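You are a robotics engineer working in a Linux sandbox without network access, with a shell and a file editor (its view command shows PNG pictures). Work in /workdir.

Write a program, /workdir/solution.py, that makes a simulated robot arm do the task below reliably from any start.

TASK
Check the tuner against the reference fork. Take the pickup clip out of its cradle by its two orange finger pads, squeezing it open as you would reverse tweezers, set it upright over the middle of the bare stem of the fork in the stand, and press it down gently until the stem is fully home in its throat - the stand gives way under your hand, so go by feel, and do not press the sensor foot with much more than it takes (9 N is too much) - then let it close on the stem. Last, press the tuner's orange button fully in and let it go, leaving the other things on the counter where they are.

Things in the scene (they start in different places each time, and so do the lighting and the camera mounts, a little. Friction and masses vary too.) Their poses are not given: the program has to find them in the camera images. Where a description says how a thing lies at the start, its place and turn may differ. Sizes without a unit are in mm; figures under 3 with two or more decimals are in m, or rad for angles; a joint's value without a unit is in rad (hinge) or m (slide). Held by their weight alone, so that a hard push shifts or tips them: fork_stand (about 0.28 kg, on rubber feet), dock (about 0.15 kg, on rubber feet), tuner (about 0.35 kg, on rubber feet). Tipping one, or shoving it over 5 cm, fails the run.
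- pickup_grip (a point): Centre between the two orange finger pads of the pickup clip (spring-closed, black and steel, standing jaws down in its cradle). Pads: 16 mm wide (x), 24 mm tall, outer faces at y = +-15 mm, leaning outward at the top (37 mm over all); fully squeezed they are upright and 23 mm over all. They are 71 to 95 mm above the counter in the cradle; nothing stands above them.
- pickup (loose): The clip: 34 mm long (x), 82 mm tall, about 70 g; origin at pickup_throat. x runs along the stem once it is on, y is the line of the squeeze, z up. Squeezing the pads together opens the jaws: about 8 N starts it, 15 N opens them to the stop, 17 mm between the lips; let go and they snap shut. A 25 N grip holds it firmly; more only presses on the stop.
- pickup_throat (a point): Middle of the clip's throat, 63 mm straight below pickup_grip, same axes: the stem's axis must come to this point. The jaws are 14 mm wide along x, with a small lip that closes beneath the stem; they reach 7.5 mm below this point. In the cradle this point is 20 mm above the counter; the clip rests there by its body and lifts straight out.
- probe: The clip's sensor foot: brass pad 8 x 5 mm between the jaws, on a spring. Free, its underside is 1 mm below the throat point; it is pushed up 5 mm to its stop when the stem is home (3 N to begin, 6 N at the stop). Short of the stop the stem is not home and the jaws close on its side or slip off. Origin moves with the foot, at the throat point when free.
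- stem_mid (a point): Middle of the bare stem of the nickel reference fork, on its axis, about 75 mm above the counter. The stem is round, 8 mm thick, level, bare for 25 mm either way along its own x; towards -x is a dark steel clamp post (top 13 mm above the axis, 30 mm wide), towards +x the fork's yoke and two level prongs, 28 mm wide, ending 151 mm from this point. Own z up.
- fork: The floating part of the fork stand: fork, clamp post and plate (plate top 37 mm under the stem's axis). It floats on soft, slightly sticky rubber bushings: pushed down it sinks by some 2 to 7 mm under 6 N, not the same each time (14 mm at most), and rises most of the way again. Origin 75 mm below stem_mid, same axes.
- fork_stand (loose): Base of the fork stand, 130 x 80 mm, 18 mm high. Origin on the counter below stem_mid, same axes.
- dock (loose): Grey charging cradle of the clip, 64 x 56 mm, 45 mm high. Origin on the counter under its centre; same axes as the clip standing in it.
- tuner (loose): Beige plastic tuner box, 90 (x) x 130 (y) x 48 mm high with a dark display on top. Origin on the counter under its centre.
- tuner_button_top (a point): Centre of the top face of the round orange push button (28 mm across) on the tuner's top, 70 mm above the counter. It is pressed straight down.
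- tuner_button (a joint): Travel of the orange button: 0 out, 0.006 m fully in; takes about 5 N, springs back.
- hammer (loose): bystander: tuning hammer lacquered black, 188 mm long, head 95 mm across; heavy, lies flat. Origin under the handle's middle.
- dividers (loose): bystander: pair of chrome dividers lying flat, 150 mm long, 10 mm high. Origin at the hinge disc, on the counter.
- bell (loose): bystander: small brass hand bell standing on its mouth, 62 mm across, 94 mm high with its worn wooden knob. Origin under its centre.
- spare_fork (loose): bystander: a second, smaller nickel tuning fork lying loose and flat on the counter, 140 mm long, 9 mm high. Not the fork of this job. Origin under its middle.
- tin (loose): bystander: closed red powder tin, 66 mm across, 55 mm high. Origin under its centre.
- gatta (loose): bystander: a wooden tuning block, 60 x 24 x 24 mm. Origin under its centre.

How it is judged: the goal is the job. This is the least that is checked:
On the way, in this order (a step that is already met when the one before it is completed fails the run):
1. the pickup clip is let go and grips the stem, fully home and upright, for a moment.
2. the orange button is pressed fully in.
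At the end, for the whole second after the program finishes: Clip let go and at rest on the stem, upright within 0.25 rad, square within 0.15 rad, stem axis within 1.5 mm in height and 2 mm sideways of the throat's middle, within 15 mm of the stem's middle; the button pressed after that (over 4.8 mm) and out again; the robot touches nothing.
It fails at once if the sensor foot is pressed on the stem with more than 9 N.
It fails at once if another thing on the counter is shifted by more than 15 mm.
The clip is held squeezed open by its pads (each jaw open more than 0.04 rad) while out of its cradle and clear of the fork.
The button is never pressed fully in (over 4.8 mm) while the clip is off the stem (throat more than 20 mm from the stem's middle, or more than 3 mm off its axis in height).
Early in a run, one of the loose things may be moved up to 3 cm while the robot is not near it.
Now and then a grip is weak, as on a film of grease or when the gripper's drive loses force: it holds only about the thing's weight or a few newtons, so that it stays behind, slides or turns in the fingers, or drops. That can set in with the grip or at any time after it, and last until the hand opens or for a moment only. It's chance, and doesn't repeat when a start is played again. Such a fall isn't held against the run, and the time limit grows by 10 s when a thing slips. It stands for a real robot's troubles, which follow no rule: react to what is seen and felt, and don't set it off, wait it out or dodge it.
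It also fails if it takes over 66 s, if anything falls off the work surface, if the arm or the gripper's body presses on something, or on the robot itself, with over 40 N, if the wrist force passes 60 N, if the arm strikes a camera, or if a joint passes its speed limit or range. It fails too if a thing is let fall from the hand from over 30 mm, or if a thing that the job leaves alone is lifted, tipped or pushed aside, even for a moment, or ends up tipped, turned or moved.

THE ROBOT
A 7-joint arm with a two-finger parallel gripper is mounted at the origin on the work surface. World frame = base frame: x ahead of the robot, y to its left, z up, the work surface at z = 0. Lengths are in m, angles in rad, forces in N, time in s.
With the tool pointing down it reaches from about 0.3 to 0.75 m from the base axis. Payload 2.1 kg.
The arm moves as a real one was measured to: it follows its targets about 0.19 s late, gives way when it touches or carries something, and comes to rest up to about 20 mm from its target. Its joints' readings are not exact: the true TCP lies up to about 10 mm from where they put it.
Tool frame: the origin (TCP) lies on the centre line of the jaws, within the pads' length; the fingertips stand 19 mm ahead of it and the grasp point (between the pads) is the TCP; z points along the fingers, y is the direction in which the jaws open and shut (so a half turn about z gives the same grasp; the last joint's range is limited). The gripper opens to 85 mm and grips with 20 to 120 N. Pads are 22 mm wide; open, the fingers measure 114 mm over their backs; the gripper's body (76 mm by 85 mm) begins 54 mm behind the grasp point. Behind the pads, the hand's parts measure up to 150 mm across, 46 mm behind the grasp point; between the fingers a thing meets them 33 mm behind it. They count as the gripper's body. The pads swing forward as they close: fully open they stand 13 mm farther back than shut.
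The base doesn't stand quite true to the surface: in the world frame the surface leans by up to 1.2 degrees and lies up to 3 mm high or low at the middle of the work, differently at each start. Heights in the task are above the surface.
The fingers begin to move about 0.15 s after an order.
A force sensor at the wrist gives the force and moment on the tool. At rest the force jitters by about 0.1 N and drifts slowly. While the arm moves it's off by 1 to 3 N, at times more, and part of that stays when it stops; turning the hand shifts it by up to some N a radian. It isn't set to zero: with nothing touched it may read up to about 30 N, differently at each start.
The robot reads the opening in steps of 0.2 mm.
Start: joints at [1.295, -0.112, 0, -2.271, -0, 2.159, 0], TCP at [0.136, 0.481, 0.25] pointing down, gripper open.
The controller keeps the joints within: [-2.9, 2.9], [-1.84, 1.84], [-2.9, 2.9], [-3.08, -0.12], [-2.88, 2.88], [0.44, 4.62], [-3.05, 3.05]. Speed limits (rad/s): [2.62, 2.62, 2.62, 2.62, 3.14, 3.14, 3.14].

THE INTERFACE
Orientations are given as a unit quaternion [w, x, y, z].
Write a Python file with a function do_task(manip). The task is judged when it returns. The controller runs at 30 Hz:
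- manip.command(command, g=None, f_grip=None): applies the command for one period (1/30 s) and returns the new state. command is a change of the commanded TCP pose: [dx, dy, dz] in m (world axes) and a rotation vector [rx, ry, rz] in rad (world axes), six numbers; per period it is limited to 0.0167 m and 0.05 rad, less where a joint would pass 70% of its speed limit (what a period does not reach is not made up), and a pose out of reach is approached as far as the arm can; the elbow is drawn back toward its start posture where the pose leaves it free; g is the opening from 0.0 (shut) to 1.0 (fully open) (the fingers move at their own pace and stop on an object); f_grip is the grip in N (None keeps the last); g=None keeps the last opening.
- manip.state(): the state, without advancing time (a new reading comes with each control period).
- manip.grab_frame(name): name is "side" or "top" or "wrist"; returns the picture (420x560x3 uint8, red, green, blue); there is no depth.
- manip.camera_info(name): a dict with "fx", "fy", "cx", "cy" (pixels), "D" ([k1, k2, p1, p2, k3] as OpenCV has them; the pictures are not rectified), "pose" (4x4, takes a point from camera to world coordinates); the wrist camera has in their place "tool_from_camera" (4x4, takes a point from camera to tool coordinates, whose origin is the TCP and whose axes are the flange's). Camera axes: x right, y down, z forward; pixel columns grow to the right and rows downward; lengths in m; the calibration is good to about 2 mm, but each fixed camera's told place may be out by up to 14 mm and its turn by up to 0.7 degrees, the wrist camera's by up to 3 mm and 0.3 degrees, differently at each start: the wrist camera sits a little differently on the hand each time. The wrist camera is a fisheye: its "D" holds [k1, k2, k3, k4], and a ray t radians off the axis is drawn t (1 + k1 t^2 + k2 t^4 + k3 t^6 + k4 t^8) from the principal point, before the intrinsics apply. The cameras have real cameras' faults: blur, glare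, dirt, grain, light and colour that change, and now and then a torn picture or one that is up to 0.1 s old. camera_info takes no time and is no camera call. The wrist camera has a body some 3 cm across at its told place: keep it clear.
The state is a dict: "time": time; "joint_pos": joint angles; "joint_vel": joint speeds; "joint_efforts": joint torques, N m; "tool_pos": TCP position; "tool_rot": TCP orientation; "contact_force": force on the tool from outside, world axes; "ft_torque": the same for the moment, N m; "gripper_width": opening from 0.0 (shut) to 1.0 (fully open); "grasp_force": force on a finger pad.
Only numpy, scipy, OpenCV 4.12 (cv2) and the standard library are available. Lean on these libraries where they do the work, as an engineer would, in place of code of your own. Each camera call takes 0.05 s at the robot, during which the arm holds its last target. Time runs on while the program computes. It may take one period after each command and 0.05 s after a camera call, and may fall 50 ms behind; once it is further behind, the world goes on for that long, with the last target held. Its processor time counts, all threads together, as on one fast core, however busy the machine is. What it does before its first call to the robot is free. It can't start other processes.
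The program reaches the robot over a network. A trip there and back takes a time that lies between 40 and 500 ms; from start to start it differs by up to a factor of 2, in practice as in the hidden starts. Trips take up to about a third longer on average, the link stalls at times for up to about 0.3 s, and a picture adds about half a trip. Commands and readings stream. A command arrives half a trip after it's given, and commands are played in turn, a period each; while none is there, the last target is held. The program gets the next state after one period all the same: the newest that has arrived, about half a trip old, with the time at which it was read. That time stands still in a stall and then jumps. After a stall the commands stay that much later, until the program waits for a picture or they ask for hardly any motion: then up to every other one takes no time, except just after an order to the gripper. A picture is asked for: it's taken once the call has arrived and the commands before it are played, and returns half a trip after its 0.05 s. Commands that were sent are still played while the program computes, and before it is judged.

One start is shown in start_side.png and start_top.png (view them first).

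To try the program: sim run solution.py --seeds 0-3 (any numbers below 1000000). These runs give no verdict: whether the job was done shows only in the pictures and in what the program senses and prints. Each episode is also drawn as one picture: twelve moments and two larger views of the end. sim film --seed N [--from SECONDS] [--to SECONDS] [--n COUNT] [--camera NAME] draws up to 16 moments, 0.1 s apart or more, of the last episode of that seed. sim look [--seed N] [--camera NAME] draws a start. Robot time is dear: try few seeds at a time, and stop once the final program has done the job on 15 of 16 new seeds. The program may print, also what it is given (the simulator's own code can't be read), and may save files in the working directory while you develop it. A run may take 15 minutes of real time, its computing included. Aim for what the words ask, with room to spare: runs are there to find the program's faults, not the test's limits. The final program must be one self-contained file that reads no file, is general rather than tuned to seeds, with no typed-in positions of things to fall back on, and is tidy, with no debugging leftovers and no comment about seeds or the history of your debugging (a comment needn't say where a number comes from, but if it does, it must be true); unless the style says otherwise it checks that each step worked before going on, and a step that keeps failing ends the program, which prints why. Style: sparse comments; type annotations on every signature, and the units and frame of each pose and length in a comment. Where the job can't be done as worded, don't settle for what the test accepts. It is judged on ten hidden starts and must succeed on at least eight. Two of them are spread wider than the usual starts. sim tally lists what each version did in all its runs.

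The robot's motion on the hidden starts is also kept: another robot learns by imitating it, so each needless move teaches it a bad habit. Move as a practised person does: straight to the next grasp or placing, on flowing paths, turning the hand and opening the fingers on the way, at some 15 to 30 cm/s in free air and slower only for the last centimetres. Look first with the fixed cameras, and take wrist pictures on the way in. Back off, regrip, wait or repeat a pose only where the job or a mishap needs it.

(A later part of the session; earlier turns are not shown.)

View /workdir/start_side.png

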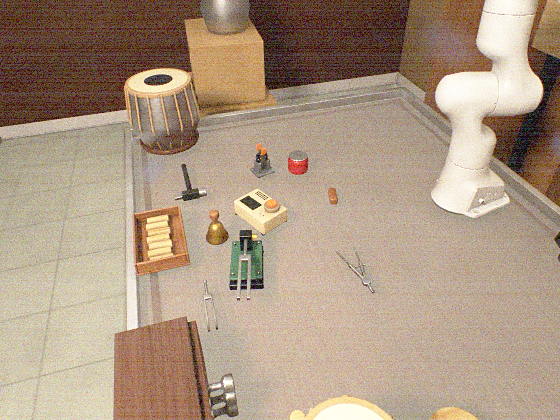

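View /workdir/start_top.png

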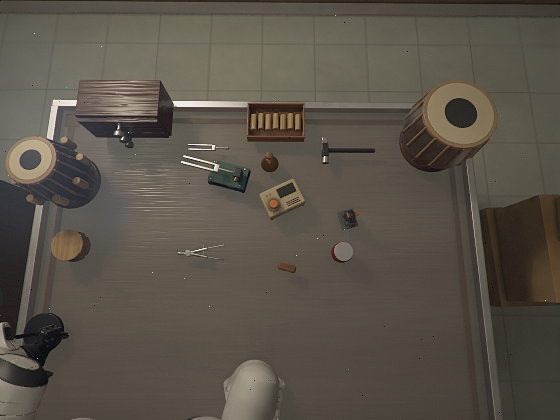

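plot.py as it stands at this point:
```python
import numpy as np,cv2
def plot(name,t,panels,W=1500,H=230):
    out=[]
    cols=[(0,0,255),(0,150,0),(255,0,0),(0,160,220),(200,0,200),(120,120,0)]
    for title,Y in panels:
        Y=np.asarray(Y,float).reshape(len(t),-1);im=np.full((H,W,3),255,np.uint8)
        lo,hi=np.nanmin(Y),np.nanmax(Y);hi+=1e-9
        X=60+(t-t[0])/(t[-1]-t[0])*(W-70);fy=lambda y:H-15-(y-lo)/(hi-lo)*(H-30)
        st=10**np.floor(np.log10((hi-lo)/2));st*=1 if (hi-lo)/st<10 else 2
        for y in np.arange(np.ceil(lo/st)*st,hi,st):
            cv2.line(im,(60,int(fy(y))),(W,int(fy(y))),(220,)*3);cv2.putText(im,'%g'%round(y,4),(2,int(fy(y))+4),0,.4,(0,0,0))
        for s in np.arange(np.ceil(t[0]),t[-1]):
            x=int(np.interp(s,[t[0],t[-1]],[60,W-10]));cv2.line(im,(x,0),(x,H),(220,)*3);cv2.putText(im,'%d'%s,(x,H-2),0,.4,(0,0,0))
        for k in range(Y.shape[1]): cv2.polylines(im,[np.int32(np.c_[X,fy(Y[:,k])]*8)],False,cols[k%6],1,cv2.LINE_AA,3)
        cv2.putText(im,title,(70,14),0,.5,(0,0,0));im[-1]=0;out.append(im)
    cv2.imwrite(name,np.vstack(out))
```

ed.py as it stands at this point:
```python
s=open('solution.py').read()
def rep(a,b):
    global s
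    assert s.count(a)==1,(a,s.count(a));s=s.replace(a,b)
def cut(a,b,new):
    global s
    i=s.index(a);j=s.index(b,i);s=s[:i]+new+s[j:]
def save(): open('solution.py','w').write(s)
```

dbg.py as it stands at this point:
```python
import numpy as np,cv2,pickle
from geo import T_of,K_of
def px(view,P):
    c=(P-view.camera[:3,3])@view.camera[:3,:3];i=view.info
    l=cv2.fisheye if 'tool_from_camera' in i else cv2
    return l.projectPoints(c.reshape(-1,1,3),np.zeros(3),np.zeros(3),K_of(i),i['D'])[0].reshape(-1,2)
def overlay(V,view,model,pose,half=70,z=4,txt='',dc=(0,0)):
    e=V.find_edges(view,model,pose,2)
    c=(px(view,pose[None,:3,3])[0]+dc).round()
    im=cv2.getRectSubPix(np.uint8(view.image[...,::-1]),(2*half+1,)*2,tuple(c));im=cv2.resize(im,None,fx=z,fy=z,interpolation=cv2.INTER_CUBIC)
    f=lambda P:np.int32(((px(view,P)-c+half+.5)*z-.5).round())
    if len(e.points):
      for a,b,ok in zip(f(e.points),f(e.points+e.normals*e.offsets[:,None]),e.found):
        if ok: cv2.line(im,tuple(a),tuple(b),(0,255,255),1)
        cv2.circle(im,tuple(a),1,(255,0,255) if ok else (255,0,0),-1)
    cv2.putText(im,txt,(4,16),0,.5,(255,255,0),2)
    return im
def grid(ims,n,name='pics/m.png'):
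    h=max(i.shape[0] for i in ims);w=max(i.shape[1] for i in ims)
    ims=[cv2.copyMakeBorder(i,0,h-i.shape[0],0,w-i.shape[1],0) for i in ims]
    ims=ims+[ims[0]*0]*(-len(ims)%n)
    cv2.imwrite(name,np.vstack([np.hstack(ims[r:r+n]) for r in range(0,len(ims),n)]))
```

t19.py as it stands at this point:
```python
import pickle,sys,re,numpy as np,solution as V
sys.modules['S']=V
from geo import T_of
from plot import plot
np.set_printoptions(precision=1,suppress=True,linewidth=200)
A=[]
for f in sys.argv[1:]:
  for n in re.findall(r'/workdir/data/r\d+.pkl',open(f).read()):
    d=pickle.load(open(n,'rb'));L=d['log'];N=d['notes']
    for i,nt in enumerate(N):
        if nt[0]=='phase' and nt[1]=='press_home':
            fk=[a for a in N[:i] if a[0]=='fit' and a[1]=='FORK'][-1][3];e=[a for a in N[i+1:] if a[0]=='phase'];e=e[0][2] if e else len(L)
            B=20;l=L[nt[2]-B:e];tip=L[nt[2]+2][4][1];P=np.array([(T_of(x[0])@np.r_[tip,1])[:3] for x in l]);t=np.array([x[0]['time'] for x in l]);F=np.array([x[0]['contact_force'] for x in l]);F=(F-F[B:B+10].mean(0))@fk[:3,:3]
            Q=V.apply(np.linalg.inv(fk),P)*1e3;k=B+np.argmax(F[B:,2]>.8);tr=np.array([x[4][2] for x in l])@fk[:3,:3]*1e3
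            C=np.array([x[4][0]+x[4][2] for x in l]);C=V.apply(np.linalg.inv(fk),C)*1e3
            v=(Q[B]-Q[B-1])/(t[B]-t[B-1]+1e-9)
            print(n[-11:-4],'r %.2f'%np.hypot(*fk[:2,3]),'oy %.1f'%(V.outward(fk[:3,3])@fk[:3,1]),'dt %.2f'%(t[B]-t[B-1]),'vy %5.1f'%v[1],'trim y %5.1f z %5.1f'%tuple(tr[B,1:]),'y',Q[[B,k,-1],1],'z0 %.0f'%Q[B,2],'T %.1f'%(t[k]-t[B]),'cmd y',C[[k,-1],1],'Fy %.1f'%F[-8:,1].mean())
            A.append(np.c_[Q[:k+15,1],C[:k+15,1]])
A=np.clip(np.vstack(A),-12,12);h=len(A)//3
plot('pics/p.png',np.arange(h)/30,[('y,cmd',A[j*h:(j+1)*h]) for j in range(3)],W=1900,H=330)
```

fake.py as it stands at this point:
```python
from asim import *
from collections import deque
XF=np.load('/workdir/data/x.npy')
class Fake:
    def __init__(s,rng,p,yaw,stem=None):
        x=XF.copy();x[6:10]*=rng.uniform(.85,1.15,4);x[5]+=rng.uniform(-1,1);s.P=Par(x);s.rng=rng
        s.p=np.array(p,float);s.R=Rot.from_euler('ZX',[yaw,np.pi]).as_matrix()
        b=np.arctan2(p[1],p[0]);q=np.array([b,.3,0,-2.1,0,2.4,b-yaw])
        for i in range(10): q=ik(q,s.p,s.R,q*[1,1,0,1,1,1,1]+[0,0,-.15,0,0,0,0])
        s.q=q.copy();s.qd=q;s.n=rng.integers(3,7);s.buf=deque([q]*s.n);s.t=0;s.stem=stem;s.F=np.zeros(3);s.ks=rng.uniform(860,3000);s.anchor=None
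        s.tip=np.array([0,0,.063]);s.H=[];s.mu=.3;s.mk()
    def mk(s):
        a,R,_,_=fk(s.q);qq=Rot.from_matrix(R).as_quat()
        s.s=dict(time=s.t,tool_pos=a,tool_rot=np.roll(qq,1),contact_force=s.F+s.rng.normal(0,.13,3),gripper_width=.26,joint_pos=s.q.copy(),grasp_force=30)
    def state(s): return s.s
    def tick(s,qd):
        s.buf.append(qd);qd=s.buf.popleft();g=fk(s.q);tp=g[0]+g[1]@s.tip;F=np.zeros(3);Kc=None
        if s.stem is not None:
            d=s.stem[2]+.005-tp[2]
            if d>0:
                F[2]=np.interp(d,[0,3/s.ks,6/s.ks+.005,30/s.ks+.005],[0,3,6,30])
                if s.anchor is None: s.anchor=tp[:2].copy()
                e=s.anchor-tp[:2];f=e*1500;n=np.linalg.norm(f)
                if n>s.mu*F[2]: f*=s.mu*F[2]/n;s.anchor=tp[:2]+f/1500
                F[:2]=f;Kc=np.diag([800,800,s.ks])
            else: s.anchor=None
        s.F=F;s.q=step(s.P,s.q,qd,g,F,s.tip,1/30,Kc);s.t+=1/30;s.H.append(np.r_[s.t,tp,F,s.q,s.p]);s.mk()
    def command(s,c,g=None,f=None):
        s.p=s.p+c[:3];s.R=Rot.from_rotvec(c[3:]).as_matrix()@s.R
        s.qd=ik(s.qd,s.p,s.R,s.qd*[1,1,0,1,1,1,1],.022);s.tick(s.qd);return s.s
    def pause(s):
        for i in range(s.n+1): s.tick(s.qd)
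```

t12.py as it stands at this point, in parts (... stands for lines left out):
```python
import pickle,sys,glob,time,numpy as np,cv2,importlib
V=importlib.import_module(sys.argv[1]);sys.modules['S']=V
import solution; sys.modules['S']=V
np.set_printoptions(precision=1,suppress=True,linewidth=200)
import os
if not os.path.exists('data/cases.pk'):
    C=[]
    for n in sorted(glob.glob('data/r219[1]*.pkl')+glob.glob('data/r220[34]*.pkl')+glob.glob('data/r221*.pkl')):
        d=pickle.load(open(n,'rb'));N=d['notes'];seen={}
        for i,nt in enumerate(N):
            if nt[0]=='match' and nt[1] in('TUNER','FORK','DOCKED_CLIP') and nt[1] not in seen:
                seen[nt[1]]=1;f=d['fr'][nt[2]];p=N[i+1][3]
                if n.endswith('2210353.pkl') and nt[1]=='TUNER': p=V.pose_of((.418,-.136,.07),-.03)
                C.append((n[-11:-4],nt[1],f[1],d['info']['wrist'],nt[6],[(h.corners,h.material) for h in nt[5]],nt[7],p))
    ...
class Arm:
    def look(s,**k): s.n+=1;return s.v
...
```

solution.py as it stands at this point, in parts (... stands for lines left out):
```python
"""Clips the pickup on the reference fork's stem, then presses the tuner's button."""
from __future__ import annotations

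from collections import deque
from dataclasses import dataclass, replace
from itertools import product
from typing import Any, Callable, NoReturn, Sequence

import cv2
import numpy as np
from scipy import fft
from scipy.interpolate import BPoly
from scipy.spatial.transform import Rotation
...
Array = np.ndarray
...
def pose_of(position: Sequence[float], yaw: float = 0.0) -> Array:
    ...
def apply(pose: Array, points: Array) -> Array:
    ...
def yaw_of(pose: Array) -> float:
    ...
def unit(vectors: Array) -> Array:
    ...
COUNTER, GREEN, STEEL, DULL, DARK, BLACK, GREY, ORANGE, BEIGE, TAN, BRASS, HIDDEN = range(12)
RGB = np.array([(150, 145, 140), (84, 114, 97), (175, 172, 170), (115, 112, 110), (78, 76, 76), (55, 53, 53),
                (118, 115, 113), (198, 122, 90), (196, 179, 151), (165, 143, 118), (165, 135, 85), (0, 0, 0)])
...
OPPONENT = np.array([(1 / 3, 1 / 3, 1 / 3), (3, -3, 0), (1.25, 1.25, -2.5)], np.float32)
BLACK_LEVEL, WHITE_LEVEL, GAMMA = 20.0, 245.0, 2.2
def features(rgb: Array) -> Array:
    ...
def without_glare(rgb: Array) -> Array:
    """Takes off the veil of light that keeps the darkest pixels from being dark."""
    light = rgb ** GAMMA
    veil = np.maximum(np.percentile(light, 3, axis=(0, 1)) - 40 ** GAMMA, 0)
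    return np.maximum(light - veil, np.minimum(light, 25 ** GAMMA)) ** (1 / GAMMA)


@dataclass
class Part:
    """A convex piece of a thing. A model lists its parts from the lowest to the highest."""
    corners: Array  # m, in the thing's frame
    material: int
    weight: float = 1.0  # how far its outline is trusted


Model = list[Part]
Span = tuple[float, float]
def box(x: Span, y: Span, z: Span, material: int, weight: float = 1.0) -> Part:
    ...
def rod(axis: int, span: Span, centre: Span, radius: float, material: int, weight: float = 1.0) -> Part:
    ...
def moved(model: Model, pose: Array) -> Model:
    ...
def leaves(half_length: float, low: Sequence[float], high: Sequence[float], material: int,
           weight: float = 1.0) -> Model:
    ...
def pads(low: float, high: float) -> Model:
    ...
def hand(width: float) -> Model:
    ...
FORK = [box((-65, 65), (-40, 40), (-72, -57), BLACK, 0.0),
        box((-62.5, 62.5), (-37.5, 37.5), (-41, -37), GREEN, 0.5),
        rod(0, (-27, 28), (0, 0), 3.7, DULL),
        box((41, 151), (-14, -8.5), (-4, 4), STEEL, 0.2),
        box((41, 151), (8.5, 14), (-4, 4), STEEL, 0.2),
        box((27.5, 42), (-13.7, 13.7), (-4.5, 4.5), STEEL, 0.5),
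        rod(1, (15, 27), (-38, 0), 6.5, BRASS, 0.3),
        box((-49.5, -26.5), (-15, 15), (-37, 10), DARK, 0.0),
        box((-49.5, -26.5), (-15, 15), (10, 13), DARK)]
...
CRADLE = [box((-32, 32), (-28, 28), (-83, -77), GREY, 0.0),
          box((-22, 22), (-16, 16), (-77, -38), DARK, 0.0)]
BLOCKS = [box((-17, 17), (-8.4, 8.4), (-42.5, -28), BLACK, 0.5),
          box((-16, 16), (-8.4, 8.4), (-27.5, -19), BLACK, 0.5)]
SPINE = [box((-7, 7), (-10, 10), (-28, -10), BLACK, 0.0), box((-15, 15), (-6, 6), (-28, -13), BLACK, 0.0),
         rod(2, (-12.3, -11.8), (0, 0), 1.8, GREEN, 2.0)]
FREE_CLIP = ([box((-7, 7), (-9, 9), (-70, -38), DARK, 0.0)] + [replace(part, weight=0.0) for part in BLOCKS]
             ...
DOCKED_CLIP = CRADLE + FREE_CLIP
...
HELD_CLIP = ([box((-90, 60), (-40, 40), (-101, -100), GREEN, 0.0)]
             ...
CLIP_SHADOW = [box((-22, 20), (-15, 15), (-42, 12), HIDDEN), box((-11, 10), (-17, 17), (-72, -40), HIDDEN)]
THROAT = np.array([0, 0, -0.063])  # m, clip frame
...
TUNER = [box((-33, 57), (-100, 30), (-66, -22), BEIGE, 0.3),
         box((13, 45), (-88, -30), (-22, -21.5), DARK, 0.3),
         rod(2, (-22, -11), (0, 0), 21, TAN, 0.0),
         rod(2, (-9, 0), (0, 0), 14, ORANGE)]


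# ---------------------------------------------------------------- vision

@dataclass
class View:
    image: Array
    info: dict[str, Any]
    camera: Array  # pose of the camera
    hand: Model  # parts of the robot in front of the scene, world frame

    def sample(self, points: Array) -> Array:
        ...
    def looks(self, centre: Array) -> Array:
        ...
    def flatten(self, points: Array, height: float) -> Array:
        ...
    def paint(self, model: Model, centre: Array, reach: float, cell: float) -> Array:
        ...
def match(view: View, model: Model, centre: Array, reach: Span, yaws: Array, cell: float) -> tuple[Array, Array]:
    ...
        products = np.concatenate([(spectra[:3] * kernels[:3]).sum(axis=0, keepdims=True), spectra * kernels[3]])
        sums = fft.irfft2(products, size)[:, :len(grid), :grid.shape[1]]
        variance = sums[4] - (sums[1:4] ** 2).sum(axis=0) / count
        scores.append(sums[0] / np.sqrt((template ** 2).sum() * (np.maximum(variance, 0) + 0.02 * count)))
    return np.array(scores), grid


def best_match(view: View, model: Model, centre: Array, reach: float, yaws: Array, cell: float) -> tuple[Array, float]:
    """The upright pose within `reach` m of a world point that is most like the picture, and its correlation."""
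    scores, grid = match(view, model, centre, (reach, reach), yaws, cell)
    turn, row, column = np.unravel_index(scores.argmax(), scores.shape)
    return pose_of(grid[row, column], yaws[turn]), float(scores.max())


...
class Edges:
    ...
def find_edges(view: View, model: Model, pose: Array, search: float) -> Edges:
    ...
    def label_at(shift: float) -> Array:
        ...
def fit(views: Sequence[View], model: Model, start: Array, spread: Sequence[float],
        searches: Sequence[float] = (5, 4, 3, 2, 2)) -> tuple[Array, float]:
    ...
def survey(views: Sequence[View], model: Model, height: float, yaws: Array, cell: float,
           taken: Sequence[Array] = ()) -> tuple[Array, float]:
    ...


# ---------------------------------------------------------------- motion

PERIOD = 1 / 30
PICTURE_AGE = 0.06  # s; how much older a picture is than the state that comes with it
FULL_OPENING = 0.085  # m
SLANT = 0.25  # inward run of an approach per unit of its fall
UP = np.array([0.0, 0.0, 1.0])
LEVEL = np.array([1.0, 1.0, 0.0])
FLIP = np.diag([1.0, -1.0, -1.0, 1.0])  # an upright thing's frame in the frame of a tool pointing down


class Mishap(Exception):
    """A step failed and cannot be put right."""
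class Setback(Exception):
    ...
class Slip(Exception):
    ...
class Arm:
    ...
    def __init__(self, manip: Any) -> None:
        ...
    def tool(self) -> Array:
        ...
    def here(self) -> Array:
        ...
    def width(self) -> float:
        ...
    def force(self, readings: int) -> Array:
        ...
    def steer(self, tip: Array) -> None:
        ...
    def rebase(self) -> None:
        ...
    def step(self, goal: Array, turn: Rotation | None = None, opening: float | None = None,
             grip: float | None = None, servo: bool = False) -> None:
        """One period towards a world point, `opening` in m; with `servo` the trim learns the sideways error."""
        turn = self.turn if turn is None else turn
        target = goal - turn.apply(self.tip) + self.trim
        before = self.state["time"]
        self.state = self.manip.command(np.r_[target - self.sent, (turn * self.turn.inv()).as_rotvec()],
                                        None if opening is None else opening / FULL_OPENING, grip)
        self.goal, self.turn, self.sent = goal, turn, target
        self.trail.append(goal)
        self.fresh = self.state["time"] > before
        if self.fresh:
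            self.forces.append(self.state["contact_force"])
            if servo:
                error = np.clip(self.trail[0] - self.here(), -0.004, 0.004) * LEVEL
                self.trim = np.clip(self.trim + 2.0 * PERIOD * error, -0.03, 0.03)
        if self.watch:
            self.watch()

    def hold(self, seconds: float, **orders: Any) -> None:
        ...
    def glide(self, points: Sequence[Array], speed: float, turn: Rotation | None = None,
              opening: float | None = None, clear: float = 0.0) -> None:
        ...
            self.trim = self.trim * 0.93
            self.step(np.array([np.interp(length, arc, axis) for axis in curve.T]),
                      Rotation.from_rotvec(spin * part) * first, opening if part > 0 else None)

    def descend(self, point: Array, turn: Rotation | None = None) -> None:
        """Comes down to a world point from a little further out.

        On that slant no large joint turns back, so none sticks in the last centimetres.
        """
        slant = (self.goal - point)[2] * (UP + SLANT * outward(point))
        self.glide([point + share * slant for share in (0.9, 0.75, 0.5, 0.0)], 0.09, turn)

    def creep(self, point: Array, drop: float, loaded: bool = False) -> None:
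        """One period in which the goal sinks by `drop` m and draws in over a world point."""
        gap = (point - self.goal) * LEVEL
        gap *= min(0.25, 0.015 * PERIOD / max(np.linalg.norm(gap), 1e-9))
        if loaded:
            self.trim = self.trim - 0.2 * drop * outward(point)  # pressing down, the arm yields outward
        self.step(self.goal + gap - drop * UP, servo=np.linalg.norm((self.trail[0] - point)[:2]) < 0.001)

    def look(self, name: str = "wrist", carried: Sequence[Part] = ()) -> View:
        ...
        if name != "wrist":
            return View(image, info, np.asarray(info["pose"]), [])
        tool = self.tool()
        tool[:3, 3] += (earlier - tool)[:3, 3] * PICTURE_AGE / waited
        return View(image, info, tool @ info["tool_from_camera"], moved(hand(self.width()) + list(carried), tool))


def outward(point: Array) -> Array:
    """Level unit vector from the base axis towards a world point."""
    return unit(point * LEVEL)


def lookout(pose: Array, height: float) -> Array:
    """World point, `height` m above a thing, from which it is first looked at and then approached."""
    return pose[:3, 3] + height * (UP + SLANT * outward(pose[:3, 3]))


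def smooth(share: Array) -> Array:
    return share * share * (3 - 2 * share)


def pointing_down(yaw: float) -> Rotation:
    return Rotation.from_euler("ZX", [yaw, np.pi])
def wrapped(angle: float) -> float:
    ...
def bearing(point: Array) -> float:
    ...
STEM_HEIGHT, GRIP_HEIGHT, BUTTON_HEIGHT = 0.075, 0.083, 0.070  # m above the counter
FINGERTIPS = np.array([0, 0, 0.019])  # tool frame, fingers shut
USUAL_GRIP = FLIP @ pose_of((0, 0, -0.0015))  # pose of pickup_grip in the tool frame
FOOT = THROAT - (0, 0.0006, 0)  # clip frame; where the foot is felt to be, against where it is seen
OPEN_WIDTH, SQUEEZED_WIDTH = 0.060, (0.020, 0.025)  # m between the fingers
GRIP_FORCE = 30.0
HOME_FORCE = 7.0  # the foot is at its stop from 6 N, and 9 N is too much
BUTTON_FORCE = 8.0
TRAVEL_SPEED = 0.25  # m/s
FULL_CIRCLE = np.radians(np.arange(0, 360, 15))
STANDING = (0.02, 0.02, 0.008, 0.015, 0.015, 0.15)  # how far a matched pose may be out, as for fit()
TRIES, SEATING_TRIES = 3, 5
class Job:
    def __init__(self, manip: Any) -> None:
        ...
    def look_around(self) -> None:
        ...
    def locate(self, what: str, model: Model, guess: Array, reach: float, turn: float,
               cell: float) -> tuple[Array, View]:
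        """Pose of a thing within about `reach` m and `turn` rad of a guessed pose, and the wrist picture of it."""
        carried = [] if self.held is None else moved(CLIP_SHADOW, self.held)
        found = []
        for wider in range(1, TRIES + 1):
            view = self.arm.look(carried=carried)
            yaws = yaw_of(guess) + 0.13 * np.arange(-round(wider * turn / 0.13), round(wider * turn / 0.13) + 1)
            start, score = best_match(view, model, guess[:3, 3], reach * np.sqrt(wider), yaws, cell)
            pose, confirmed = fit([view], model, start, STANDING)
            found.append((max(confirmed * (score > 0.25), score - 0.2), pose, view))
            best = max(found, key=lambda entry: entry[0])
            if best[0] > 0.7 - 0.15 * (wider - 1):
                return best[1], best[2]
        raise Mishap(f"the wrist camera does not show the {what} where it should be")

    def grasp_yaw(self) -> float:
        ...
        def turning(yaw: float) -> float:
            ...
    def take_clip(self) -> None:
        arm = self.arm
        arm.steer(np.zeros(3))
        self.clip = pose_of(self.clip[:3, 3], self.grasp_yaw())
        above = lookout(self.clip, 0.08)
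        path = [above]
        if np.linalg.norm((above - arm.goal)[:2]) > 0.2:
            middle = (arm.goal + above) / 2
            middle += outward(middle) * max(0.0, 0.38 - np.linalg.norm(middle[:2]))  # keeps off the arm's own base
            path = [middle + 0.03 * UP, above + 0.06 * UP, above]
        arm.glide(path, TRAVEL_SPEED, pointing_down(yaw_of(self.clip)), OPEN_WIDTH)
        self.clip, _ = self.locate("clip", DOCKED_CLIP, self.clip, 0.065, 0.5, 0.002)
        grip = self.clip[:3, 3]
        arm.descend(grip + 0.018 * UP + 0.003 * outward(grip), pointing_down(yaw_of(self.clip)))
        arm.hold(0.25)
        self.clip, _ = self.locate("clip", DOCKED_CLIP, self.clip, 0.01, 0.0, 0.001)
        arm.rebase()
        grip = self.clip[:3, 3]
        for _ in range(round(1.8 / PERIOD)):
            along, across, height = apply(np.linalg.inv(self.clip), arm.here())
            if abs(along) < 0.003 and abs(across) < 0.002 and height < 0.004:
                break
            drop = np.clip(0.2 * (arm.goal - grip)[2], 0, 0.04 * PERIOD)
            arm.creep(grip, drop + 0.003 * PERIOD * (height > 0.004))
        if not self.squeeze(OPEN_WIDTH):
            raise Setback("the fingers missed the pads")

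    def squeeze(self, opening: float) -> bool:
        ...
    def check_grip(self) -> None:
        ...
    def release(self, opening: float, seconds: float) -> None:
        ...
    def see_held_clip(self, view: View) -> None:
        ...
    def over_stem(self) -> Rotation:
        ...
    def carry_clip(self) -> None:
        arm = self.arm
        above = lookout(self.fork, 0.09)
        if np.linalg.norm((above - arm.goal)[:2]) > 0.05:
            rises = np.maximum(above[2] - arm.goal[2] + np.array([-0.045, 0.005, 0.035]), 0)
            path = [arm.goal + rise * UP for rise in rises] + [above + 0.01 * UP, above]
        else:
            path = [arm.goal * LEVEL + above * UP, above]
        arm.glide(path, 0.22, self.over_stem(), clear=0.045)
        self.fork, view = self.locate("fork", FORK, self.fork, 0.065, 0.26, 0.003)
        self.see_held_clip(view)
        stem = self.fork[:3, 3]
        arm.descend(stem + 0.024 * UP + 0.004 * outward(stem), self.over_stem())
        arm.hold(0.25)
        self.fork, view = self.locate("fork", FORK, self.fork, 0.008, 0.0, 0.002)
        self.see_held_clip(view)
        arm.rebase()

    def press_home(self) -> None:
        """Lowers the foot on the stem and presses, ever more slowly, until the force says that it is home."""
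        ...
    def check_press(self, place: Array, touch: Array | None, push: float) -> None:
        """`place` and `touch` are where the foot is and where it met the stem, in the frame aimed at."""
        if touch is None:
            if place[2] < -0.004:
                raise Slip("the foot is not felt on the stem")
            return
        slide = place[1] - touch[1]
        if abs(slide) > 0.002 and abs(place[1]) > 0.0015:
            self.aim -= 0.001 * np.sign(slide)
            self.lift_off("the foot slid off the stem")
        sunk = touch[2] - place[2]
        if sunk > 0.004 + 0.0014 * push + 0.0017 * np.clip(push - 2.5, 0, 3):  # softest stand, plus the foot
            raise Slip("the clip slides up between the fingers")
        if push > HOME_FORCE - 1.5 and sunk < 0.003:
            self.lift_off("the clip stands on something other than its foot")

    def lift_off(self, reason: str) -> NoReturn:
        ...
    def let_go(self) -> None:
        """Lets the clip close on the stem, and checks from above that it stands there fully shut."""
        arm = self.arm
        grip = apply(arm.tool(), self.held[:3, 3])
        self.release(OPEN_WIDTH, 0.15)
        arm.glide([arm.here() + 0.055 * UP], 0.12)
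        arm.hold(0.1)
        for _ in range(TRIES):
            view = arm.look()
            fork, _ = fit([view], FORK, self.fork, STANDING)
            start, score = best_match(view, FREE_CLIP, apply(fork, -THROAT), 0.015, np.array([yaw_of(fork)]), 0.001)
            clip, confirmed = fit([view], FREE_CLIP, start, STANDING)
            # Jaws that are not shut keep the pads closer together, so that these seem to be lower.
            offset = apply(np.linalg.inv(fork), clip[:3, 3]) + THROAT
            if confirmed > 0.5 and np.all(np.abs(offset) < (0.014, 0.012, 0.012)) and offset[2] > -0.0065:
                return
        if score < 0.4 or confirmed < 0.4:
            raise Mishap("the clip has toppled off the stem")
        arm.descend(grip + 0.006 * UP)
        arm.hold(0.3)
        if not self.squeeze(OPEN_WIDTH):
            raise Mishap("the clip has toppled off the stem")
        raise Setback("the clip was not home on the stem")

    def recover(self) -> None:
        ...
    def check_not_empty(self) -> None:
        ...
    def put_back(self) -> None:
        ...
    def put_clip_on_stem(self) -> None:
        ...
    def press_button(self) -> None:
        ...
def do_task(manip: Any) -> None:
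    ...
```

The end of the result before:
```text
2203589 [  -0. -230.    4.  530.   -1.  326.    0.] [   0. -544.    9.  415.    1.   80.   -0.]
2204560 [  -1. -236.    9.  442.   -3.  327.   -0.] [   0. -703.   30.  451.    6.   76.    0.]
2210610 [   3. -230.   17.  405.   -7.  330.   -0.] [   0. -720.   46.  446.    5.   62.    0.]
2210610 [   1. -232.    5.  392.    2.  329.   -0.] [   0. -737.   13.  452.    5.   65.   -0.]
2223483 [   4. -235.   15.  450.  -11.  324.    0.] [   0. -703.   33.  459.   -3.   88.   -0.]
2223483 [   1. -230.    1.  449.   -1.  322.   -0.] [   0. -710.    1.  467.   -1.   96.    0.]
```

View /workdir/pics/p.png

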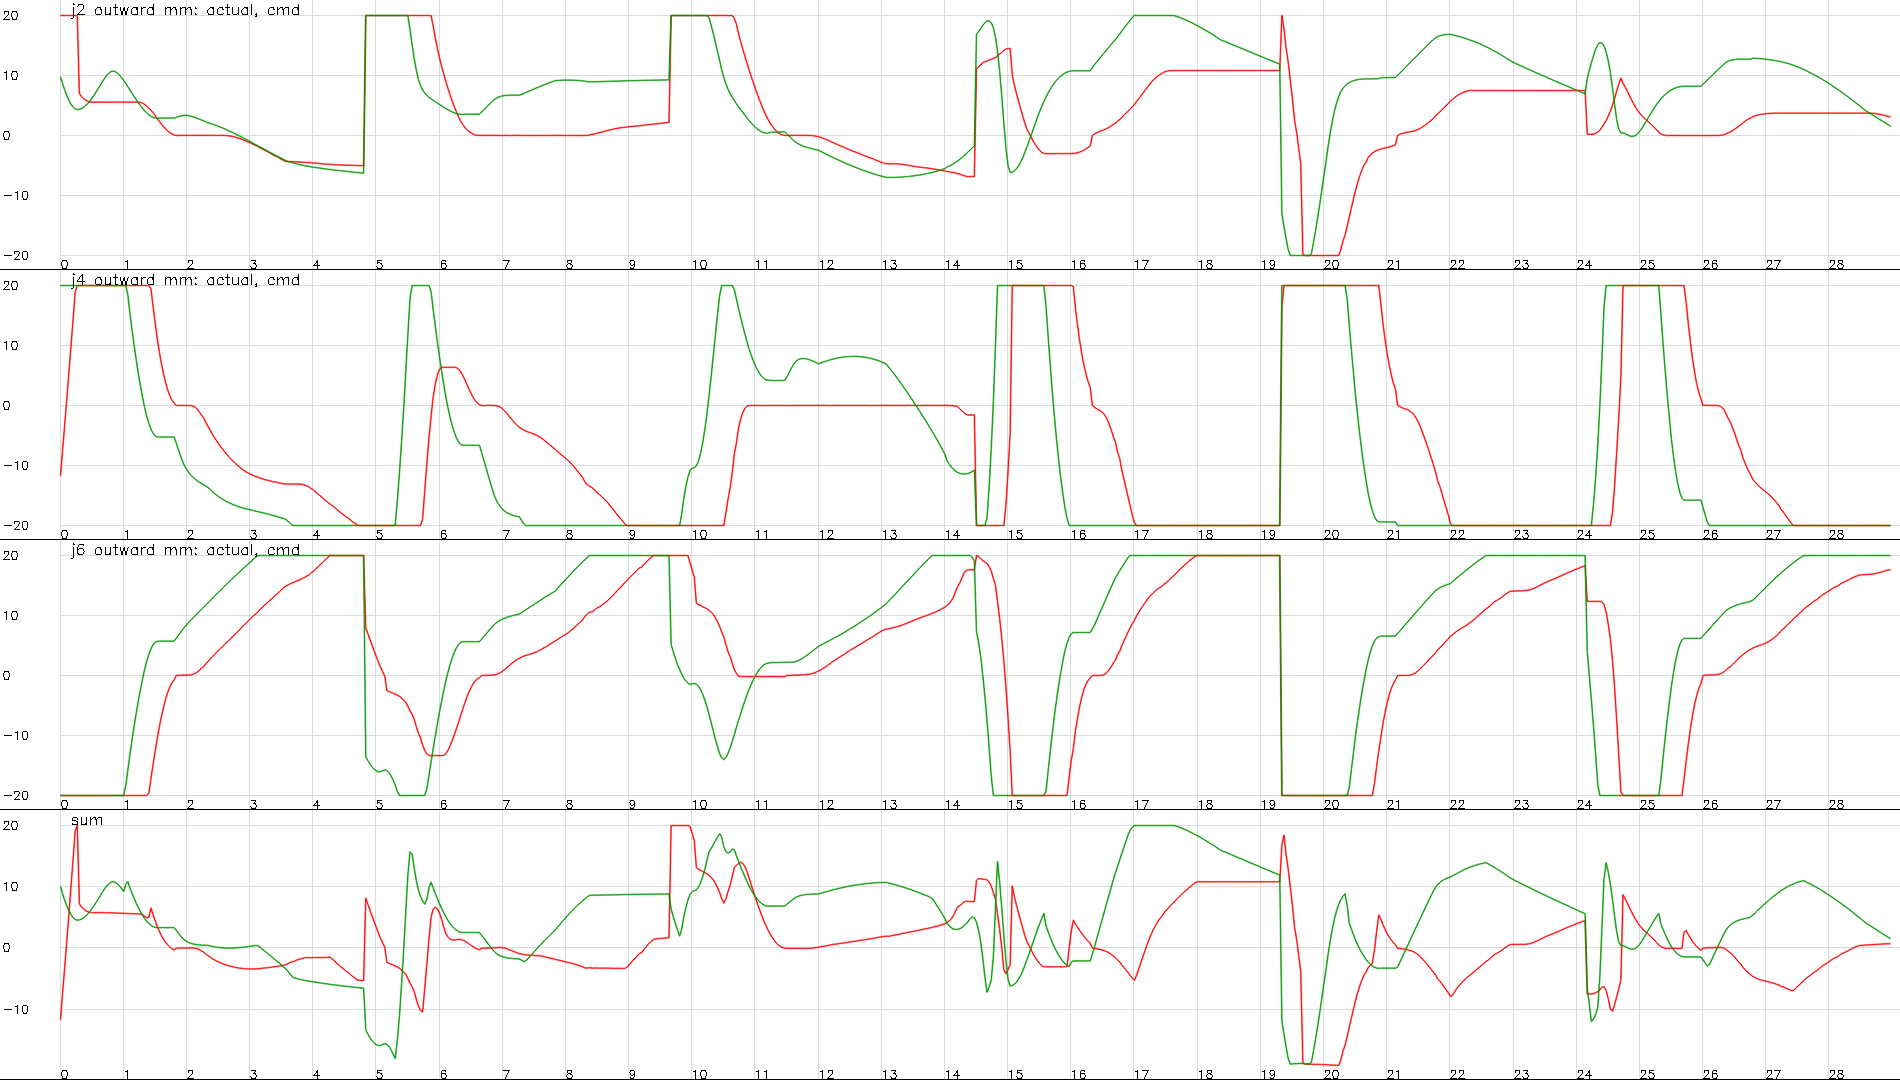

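```bash
cd /workdir && cat > t21.py <<'EOF'
from fake import *
np.set_printoptions(precision=2,suppress=True)
rng=np.random.default_rng(0)
for r in(.4,.45,.5,.55,.6,.65,.7,.74,.77):
  o=[]
  for z in(.23,.18,.145):
    m=Fake(rng,(r,0,z),1.57);a,R,Z,O=fk(m.q);J=J_at(a,Z,O)[np.ix_([0,2,4],[1,3,5])];Ji=np.linalg.inv(J)
    o.append(-Ji[:,1]/Ji[:,0])
  print(r,'slant at which j2,j4,j6 stand still',*o)
EOF
python3 t21.py
cat > ct2.py <<'EOF'
from fake import *
import importlib,io,contextlib
from plot import plot
from multiprocessing import Pool
def trial(arg):
    seed,mod,sets,retry=arg;S=importlib.import_module(mod);S.__dict__.update(sets);UP=S.UP
    rng=np.random.default_rng(seed);r=rng.uniform(.45,.75) if seed%2 else rng.uniform(.66,.75);b=rng.uniform(-.03,.42);stem=np.array([r*np.cos(b),r*np.sin(b),.078]);fy=np.radians(rng.uniform(55,125))
    m=Fake(rng,(rng.uniform(.43,.67),rng.uniform(-.44,-.1),.083),rng.uniform(-.5,.5),None);m.mu=.25
    m.grab_frame=lambda n:m.pause();m.camera_info=lambda n:{'tool_from_camera':np.eye(4)}
    J=S.Job(m);a=J.arm;J.held=S.FLIP.copy();a.steer(m.tip);J.fork=S.pose_of(stem+rng.normal(0,.016,3)*[1,1,0],fy);k=[0]
    def locate(w,M,g,reach,*_):
        a.look();return S.pose_of(stem+(rng.normal(0,.0018,3)+.0015*S.outward(stem) if reach>.02 else 0),fy),None
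    J.locate=locate;J.see_held_clip=lambda v:None;J.check_press=lambda *_:None
    if retry:
        J.carry_clip();m.stem=stem
        try:J.press_home()
        except S.Setback:pass
        try:J.lift_off('')
        except S.Setback:pass
    i0=len(m.H);J.carry_clip();m.stem=stem;i1=len(m.H)
    try:J.press_home()
    except S.Setback: pass
    H=np.array(m.H);lat=np.array([-np.sin(fy),np.cos(fy),0]);E=(H[:,1:4]-stem)@lat*1e3;c=(H[:,6]>0)&(np.arange(len(H))>=i1)
    if not c.any(): c[-1]=True
    return [abs(E[c][0]),abs(E[c]).max(),H[i1:,6].max(),abs(H[-1,4:7]@lat),H[-1,0]-H[i0,0],r,E[c][0],E[i1]],np.c_[E,(H[:,3]-stem[2])*1e3,H[:,6],(H[:,8]-H[i1,8])*-230,(H[:,10]-H[i1,10])*450][i1-30:]
if __name__=='__main__':
  np.set_printoptions(precision=1,suppress=True,linewidth=200)
  with Pool(4) as p:
    for mod,sets in eval(sys.argv[1]):
      for retry in(1,0):
        r=p.map(trial,[(s,mod,sets,retry) for s in range(64)]);A=np.array([x[0] for x in r]);print(mod,sets,'retry' if retry else 'first','mean',A.mean(0)[:5],'max',A.max(0)[:5],'n>1.5: %d n>2: %d'%((A[:,1]>1.5).sum(),(A[:,1]>2).sum()))
  r.sort(key=lambda x:-x[0][1]);print(np.array([x[0] for x in r[:6]])*[1,1,1,1,1,100,1,1]);Y=np.vstack([x[1] for x in r[:6]]);plot('pics/p.png',np.arange(len(Y))/30,[('lat',np.clip(Y[:,:1],-8,8)),('z',np.clip(Y[:,1],-10,30)),('j2,j4',np.clip(Y[:,3:],-30,30))],W=1900,H=280)
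EOF
time OMP_NUM_THREADS=1 python3 ct2.py "[('solution',{})]"
```

```text
0.4 slant at which j2,j4,j6 stand still [ 0.47 -0.51  7.33] [ 0.67 -0.35 22.51] [  0.85  -0.23 -27.35]
0.45 slant at which j2,j4,j6 stand still [  0.48  -0.44 -45.37] [ 0.66 -0.3  -9.42] [ 0.82 -0.2  -5.56]
0.5 slant at which j2,j4,j6 stand still [ 0.46 -0.38 -5.85] [ 0.63 -0.26 -3.99] [ 0.76 -0.18 -3.12]
0.55 slant at which j2,j4,j6 stand still [ 0.42 -0.34 -3.1 ] [ 0.57 -0.23 -2.5 ] [ 0.69 -0.16 -2.14]
0.6 slant at which j2,j4,j6 stand still [ 0.37 -0.31 -2.05] [ 0.5  -0.21 -1.77] [ 0.6  -0.14 -1.57]
0.65 slant at which j2,j4,j6 stand still [ 0.3  -0.28 -1.45] [ 0.42 -0.19 -1.3 ] [ 0.5  -0.13 -1.18]
0.7 slant at which j2,j4,j6 stand still [ 0.2  -0.26 -1.04] [ 0.31 -0.18 -0.95] [ 0.39 -0.12 -0.88]
0.74 slant at which j2,j4,j6 stand still [ 0.1  -0.24 -0.75] [ 0.21 -0.17 -0.7 ] [ 0.28 -0.11 -0.65]
0.77 slant at which j2,j4,j6 stand still [-0.02 -0.23 -0.53] [ 0.1  -0.16 -0.51] [ 0.18 -0.11 -0.48]
solution {} retry mean [0.5 0.6 7.2 0.6 6.8] max [2.1 2.1 7.4 1.7 7.7] n>1.5: 4 n>2: 1
solution {} first mean [0.6 0.7 7.2 0.7 9.2] max [ 2.1  2.1  7.5  1.7 10.5] n>1.5: 8 n>2: 1
[[ 2.1  2.1  7.2  1.6  9.4 68.4  2.1 -4.9]
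 [ 1.9  1.9  7.2  1.7  9.  69.5  1.9 -3.9]
 [ 1.8  1.8  7.1  1.3  9.6 71.1  1.8 -5.6]
 [ 1.7  1.7  7.2  1.5  9.5 65.5  1.7 -4.1]
 [ 1.7  1.7  7.1  1.6  9.  67.3  1.7 -7.8]
 [ 1.7  1.7  7.2  1.6  9.6 72.1  1.7 -7.3]]

real	0m33.447s
user	2m0.253s
sys	0m0.292s
```

```bash
cd /workdir && nproc; python3 - <<'EOF'
s=open('solution.py').read()
def rep(a,b):
    global s
    assert s.count(a)==1,a;s=s.replace(a,b)
rep("SLANT = 0.25","S1,S2,O1,O2,H2,H1,RATE,GAIN,FF,VM,PG,HOLD,FFF=.25,.25,.004,.004,.024,.09,.015,2.,.2,.013,0.,.25,0\nSLANT = 0.25")
rep("(UP + SLANT * outward(point))","(UP + sl(point) * outward(point))")
rep("(UP + SLANT * outward(pose[:3, 3]))","(UP + sl(pose[:3,3]) * outward(pose[:3, 3]))")
rep("def outward(","def sl(p): return np.interp(np.linalg.norm(p[:2]),(.55,.75),(S1,S2))\ndef outward(")
rep("stem + 0.024 * UP + 0.004 * outward(stem), self.over_stem())\n        arm.hold(0.25)","stem + H2 * UP + np.interp(np.linalg.norm(stem[:2]),(.55,.75),(O1,O2)) * outward(stem), self.over_stem())\n        arm.hold(HOLD)")
rep("lookout(self.fork, 0.09)","lookout(self.fork, H1)")
rep("0.015 * PERIOD","RATE * PERIOD");rep("2.0 * PERIOD * error","GAIN * PERIOD * error");rep("- 0.2 * drop","- FF * drop");rep("0, 0.013)","0, VM)")
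rep("target = goal - turn.apply(self.tip) + self.trim","self.pp=getattr(self,'pp',0)*.7+.3*(np.clip(self.trail[0] - self.here(), -0.004, 0.004) * LEVEL*PG if servo else 0)\n        target = goal - turn.apply(self.tip) + self.trim+self.pp")
open('sp.py','w').write(s)
EOF
sed -i 's/rng.uniform(.85,1.15,4)/rng.uniform(.85,1.4,4)/' fake.py
sed -i 's/for retry in(1,0):/for retry in(0,):/; s/S.__dict__.update(sets)/S.__dict__.update(dict(zip("S1 S2 O1 O2 H2 H1 RATE GAIN FF VM PG HOLD".split(),(.25,.25,.004,.004,.024,.09,.015,2.,.2,.013,0.,.25))));S.__dict__.update(sets)/; s/    if retry:/    if retry or seed%5==0:/; s/range(64)/range(100)/; s/precision=1/precision=2/' ct2.py
time OMP_NUM_THREADS=1 python3 ct2.py "[('sp',x) for x in [{},dict(S2=.1),dict(S2=.03),dict(S2=.1,O2=.001),dict(S2=.03,O2=.001),dict(S1=.2,S2=.05,O1=.003,O2=0),dict(S2=.1,O2=.001,H2=.034),dict(S2=.1,O2=.001,PG=1),dict(S2=.1,O2=.001,PG=2),dict(S2=.1,O2=.001,RATE=.006),dict(S2=.1,O2=.001,GAIN=3.5,PG=1.5)]]"
```

```text
4
sp {} first mean [0.59 0.73 7.18 0.66 8.76] max [ 4.58  4.58  7.46  1.72 10.73] n>1.5: 12 n>2: 3
sp {'S2': 0.1} first mean [0.31 0.52 7.2  0.49 8.66] max [ 1.37  1.37  7.45  1.42 10.53] n>1.5: 0 n>2: 0
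sp {'S2': 0.03} first mean [0.31 0.54 7.21 0.5  8.6 ] max [ 1.37  1.56  7.54  1.51 10.2 ] n>1.5: 1 n>2: 0
sp {'S2': 0.1, 'O2': 0.001} first mean [0.3  0.55 7.23 0.52 8.57] max [ 1.82  1.82  7.53  1.56 10.33] n>1.5: 3 n>2: 0
sp {'S2': 0.03, 'O2': 0.001} first mean [0.24 0.59 7.25 0.51 8.54] max [ 1.5   2.5   7.79  1.49 10.27] n>1.5: 4 n>2: 1
sp {'S1': 0.2, 'S2': 0.05, 'O1': 0.003, 'O2': 0} first mean [0.26 0.63 7.26 0.53 8.54] max [ 2.11  2.41  7.72  1.69 10.27] n>1.5: 5 n>2: 2
sp {'S2': 0.1, 'O2': 0.001, 'H2': 0.034} first mean [0.21 0.56 7.25 0.49 9.2 ] max [ 2.2   2.2   7.71  1.61 10.83] n>1.5: 7 n>2: 1
sp {'S2': 0.1, 'O2': 0.001, 'PG': 1} first mean [0.23 0.51 7.24 0.48 8.56] max [ 2.06  2.06  7.62  1.57 10.43] n>1.5: 1 n>2: 1
sp {'S2': 0.1, 'O2': 0.001, 'PG': 2} first mean [0.19 0.52 7.25 0.42 8.51] max [ 1.48  1.48  7.51  1.15 10.43] n>1.5: 0 n>2: 0
sp {'S2': 0.1, 'O2': 0.001, 'RATE': 0.006} first mean [0.29 0.55 7.22 0.48 8.57] max [ 1.7   1.7   7.51  1.47 10.43] n>1.5: 2 n>2: 0
sp {'S2': 0.1, 'O2': 0.001, 'GAIN': 3.5, 'PG': 1.5} first mean [0.19 0.51 7.24 0.4  8.49] max [ 1.49  1.79  7.61  1.39 10.23] n>1.5: 2 n>2: 0
[[ 0.2   1.79  7.14  0.13  7.93 74.15 -0.2   3.26]
 [ 0.85  1.59  7.56  1.39  5.73 74.6   0.85  3.56]
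 [ 1.49  1.49  7.22  1.34  9.8  74.56  1.49 -5.12]
 [ 0.34  1.46  7.2   0.12  6.23 72.57 -0.34  4.39]
 [ 0.09  1.24  7.1   0.1   8.87 74.49 -0.09  3.3 ]
 [ 0.16  1.24  7.61  0.72  8.6  74.98  0.16  2.85]]

real	3m47.675s
user	13m50.696s
sys	0m0.502s
```

```bash
cd /workdir && cp solution.py sol_v21.py && cat > e_a.py <<'EOF'
from ed import *
rep("SLANT = 0.25  # inward run of an approach per unit of its fall\n","")
rep('''        On that slant no large joint turns back, so none sticks in the last centimetres.
        """
        slant = (self.goal - point)[2] * (UP + SLANT * outward(point))
        self.glide([point + share * slant for share in (0.9, 0.75, 0.5, 0.0)], 0.09, turn)
''','''XX''') if 0 else None
cut('''        """Comes down to a world point from''','''    def creep''','''        """Comes down to a world point along its line of approach."""
        height = (self.goal - point)[2]
        self.glide([lookout(point, share * height) for share in (0.9, 0.75, 0.5, 0.0)], 0.09, turn)

''')
cut('def lookout','def smooth','''def lookout(point: Array, height: float) -> Array:
    """World point `height` m above another, on the line along which that is approached.

    The line slants inward, less so at far reach, so that neither the shoulder nor the elbow
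    turns back and sticks in the last centimetres.
    """
    slant = np.interp(np.linalg.norm(point[:2]), (0.55, 0.75), (0.25, 0.08))
    return point + height * (UP + slant * outward(point))


''')
import ed,re
ed.s=re.sub(r'lookout\((self\.\w+), ',r'lookout(\1[:3, 3], ',ed.s)
rep("arm.descend(stem + 0.024 * UP + 0.004 * outward(stem), self.over_stem())","arm.descend(stem + 0.024 * UP + 0.0035 * outward(stem), self.over_stem())")
cut('def best_match','@dataclass\nclass Edges','''def best_matches(view: View, model: Model, centre: Array, reach: float, yaws: Array,
                 cell: float) -> Iterator[tuple[Array, float]]:
    """The upright poses within `reach` m of a world point that are most like the picture, with their correlation."""
    scores, grid = match(view, model, centre, (reach, reach), yaws, cell)
    for _ in range(6):
        turn, row, column = np.unravel_index(scores.argmax(), scores.shape)
        yield pose_of(grid[row, column], yaws[turn]), float(scores.max())
        scores[:, np.linalg.norm(grid - grid[row, column], axis=-1) < 5 * cell] = 0
        if scores.max() < 0.2:
            return


''')
rep("Callable, NoReturn","Callable, Iterator, NoReturn")
cut("            start, score = best_match(view, model, guess","            best = max(found",'''            for start, score in best_matches(view, model, guess[:3, 3], reach * np.sqrt(wider), yaws, cell):
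                pose, confirmed = fit([view], model, start, STANDING)
                found.append((max(confirmed, score - 0.2), pose, view))
                if confirmed > 0.55:
                    break
''')
rep("start, score = best_match(view, FREE_CLIP, apply(fork, -THROAT), 0.015, np.array([yaw_of(fork)]), 0.001)",
    "yaws = np.array([yaw_of(fork)])\n            start, score = next(best_matches(view, FREE_CLIP, apply(fork, -THROAT), 0.015, yaws, 0.001))")
rep('''        arm.rebase()
        grip = self.clip[:3, 3]
        for _ in range(round(1.8 / PERIOD)):
            along, across, height = apply(np.linalg.inv(self.clip), arm.here())
''','''        self.straddle(self.clip)
        if not self.squeeze(OPEN_WIDTH):
            raise Setback("the fingers missed the pads")

    def straddle(self, clip: Array) -> None:
        """Lowers the open fingers the last centimetres round the pads, given the pose of pickup_grip."""
        arm = self.arm
        arm.rebase()
        grip = clip[:3, 3]
        for _ in range(round(1.8 / PERIOD)):
            along, across, height = apply(np.linalg.inv(clip), arm.here())
''')
rep('''(height > 0.004))
        if not self.squeeze(OPEN_WIDTH):
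            raise Setback("the fingers missed the pads")
''','''(height > 0.004))
''')
rep("        grip = apply(arm.tool(), self.held[:3, 3])\n","")
rep('''        arm.descend(grip + 0.006 * UP)
        arm.hold(0.3)
''','''        arm.descend(lookout(start[:3, 3], 0.02))
        arm.hold(0.25)
        self.straddle(start)
''')
rep('''        sunk = touch[2] - place[2]
''','''        if abs(place[1]) > (0.0017 if push > HOME_FORCE - 1.5 else 0.0027):
            self.lift_off("the foot is off the middle of the stem")
        sunk = touch[2] - place[2]
''')
save()
EOF
python3 e_a.py; awk 'length>120{print FNR": "length}' solution.py
sed -i "s/glob.glob('data\/r221\*.pkl'))/glob.glob('data\/r22[12]*.pkl'))/; s/                C.append/                if n.endswith('2222788.pkl') and nt[1]=='FORK': p=V.pose_of(V.apply(p,np.array([.040,0,0])),V.yaw_of(p))\n                C.append/" t12.py; rm data/cases.pk; python3 t12.py solution
cat > t22.py <<'EOF'
import pickle,sys,numpy as np,solution as V
from dbg import *
sys.modules['S']=V
np.set_printoptions(precision=1,suppress=True,linewidth=200)
d=pickle.load(open('data/r2222788.pkl','rb'));ims=[]
for nt in d['notes']:
    if nt[:2]==('match','FORK'):
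        v=V.View(d['fr'][nt[2]][1],d['info']['wrist'],nt[6],nt[5]);best=(0,)
        for s,sc in V.best_matches(v,V.FORK,nt[7],.065,np.radians(120)+.13*np.arange(-2,3),.003):
            p,q=V.fit([v],V.FORK,s,V.STANDING);print((s[:3,3]-nt[7])*1e3,'%.2f'%sc,p[:3,3]*1e3,'%.0f %.2f'%(np.degrees(V.yaw_of(p)),q));best=max(best,(q,p),key=lambda e:e[0])
        print();ims.append(overlay(V,v,V.FORK,best[1],62,4,'',(0,-10)))
grid(ims,3)
EOF
python3 t22.py
```

View /workdir/pics/m.png

```text
0 1 {'TUNER': '1111111211111112211', 'FORK': '121111111111111111111', 'DOCKED_CLIP': '111111111111111131111'} 61 ms
170 (1, 1, 1) {'TUNER': '1211111111111113-11', 'FORK': '121111111111111121111', 'DOCKED_CLIP': '111111111111111131111'} 78 ms
190 (1.12, 0.95, 0.92) {'TUNER': '2312222X1212X213222', 'FORK': '121111111111111111111', 'DOCKED_CLIP': '22211211111111112X111'} 102 ms
190 (0.9, 1, 1.12) {'TUNER': '1211111111111112-11', 'FORK': '121211111111111121112', 'DOCKED_CLIP': '112111111111111131111'} 72 ms
215 (1.05, 1, 0.92) {'TUNER': '2322131-21122213331', 'FORK': '121112111111111111121', 'DOCKED_CLIP': '12X11212112111112X111'} 134 ms
[  9. -18.   0.] 0.44 [485.5 113.2  78.4] 115 0.24
[-12.  18.   0.] 0.44 [466.3 153.5  78.9] 115 0.75
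[ 6. -3.  0.] 0.37 [475.1 135.4  78.2] 115 0.33
[ 18. -30.   0.] 0.37 [485.7 113.2  78.5] 115 0.24
[21. -9.  0.] 0.36 [503.1 123.2  73.3] 139 0.08
[ 3. 18.  0.] 0.34 [466.4 153.5  79.6] 115 0.73

[ 12. -21.   0.] 0.43 [484.4 113.2  80. ] 113 0.25
[ 24. -30.   0.] 0.37 [502.  102.2  73.7] 129 0.05
[ 3. -9.  0.] 0.36 [475.5 133.9  79.7] 113 0.35
[21. -9.  0.] 0.36 [496.9 118.   75.8] 130 0.08
[  9. -36.   0.] 0.35 [495.3  87.5  79.2] 112 0.16
[-9. 15.  0.] 0.35 [467.8 151.3  81.5] 113 0.63

[ 12. -21.   0.] 0.42 [485.1 112.3  79.2] 113 0.24
[ 24. -30.   0.] 0.37 [502.8 104.5  73.5] 134 0.06
[ 3. -9.  0.] 0.37 [475.5 134.8  78.7] 113 0.36
[21. -9.  0.] 0.36 [503.2 122.8  71. ] 140 0.10
[  9. -36.   0.] 0.35 [495.4  88.1  78.8] 113 0.15
[-9. 15.  0.] 0.34 [468.1 151.7  81.1] 113 0.54
```

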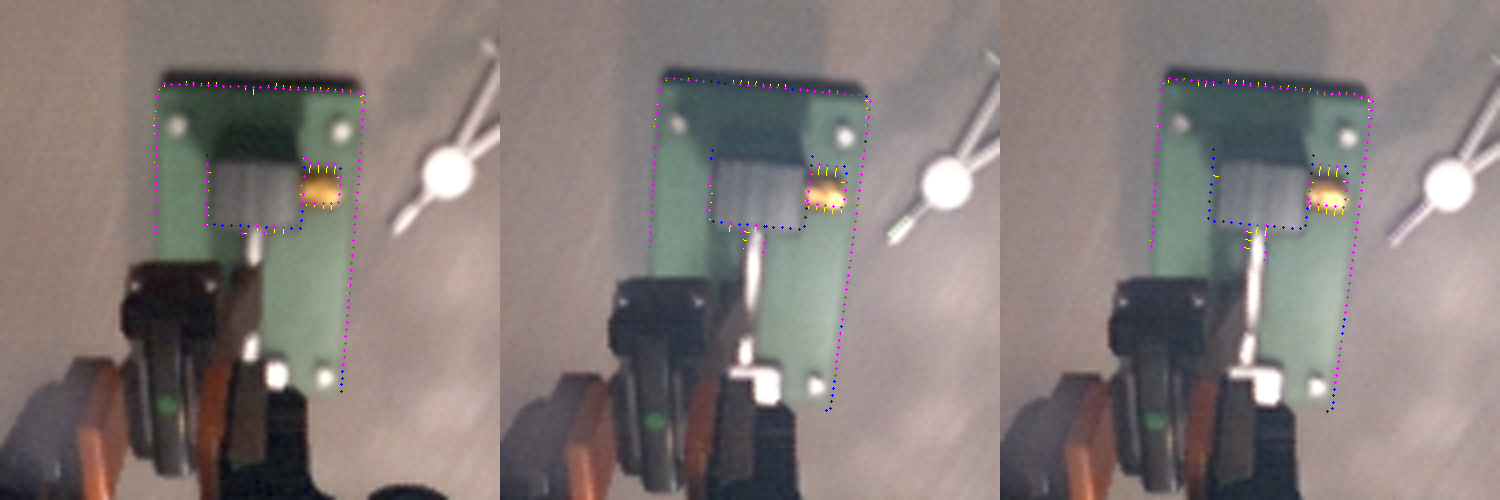

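```bash
cd /workdir && python3 - <<'EOF'
from ed import *
rep("    for _ in range(6):\n        turn, row","    for _ in range(10):\n        turn, row")
save()
EOF
OMP_NUM_THREADS=1 python3 ct2.py "[('solution',{})]"; sim run dev.py --seeds 210,409,415 > out_r4.txt; cat out_r4.txt >> all.txt; grep -E "^seed.*ran|peaks|RAISED|Trying|slipped|SEAT|Stopped|press_button|Error" out_r4.txt | sed 's/(forces smoothed.*limit)//'; python3 t19.py out_r4.txt
```

```text
solution {} first mean [0.27 0.5  7.21 0.46 8.6 ] max [ 1.89  1.89  7.49  1.75 10.53] n>1.5: 1 n>2: 0
[[ 1.89  1.89  7.09  1.75  9.3  71.54  1.89 -3.17]
 [ 1.19  1.19  7.1   1.24  6.73 72.63 -1.19 -7.76]
 [ 0.63  1.15  7.34  0.76  7.8  74.15 -0.63  1.06]
 [ 0.73  1.06  7.25  0.3   8.6  74.98 -0.73  1.06]
 [ 0.46  1.02  7.49  0.79  7.5  73.54 -0.46  0.94]
 [ 1.01  1.01  7.01  1.11  9.97 72.59  1.01 -3.75]]
  peaks : {'wrist_N': 0.0, 'joint_speed': 0.0}
    AttributeError: module 'S' has no attribute 'best_match'. Did you mean: 'best_matches'?
  peaks : {'wrist_N': 0.0, 'joint_speed': 0.0}
    AttributeError: module 'S' has no attribute 'best_match'. Did you mean: 'best_matches'?
  peaks : {'wrist_N': 0.0, 'joint_speed': 0.0}
    AttributeError: module 'S' has no attribute 'best_match'. Did you mean: 'best_matches'?
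Traceback (most recent call last):
  File "/workdir/t19.py", line 19, in <module>
    A=np.clip(np.vstack(A),-12,12);h=len(A)//3
              ~~~~~~~~~^^^
ValueError: need at least one array to concatenate
```

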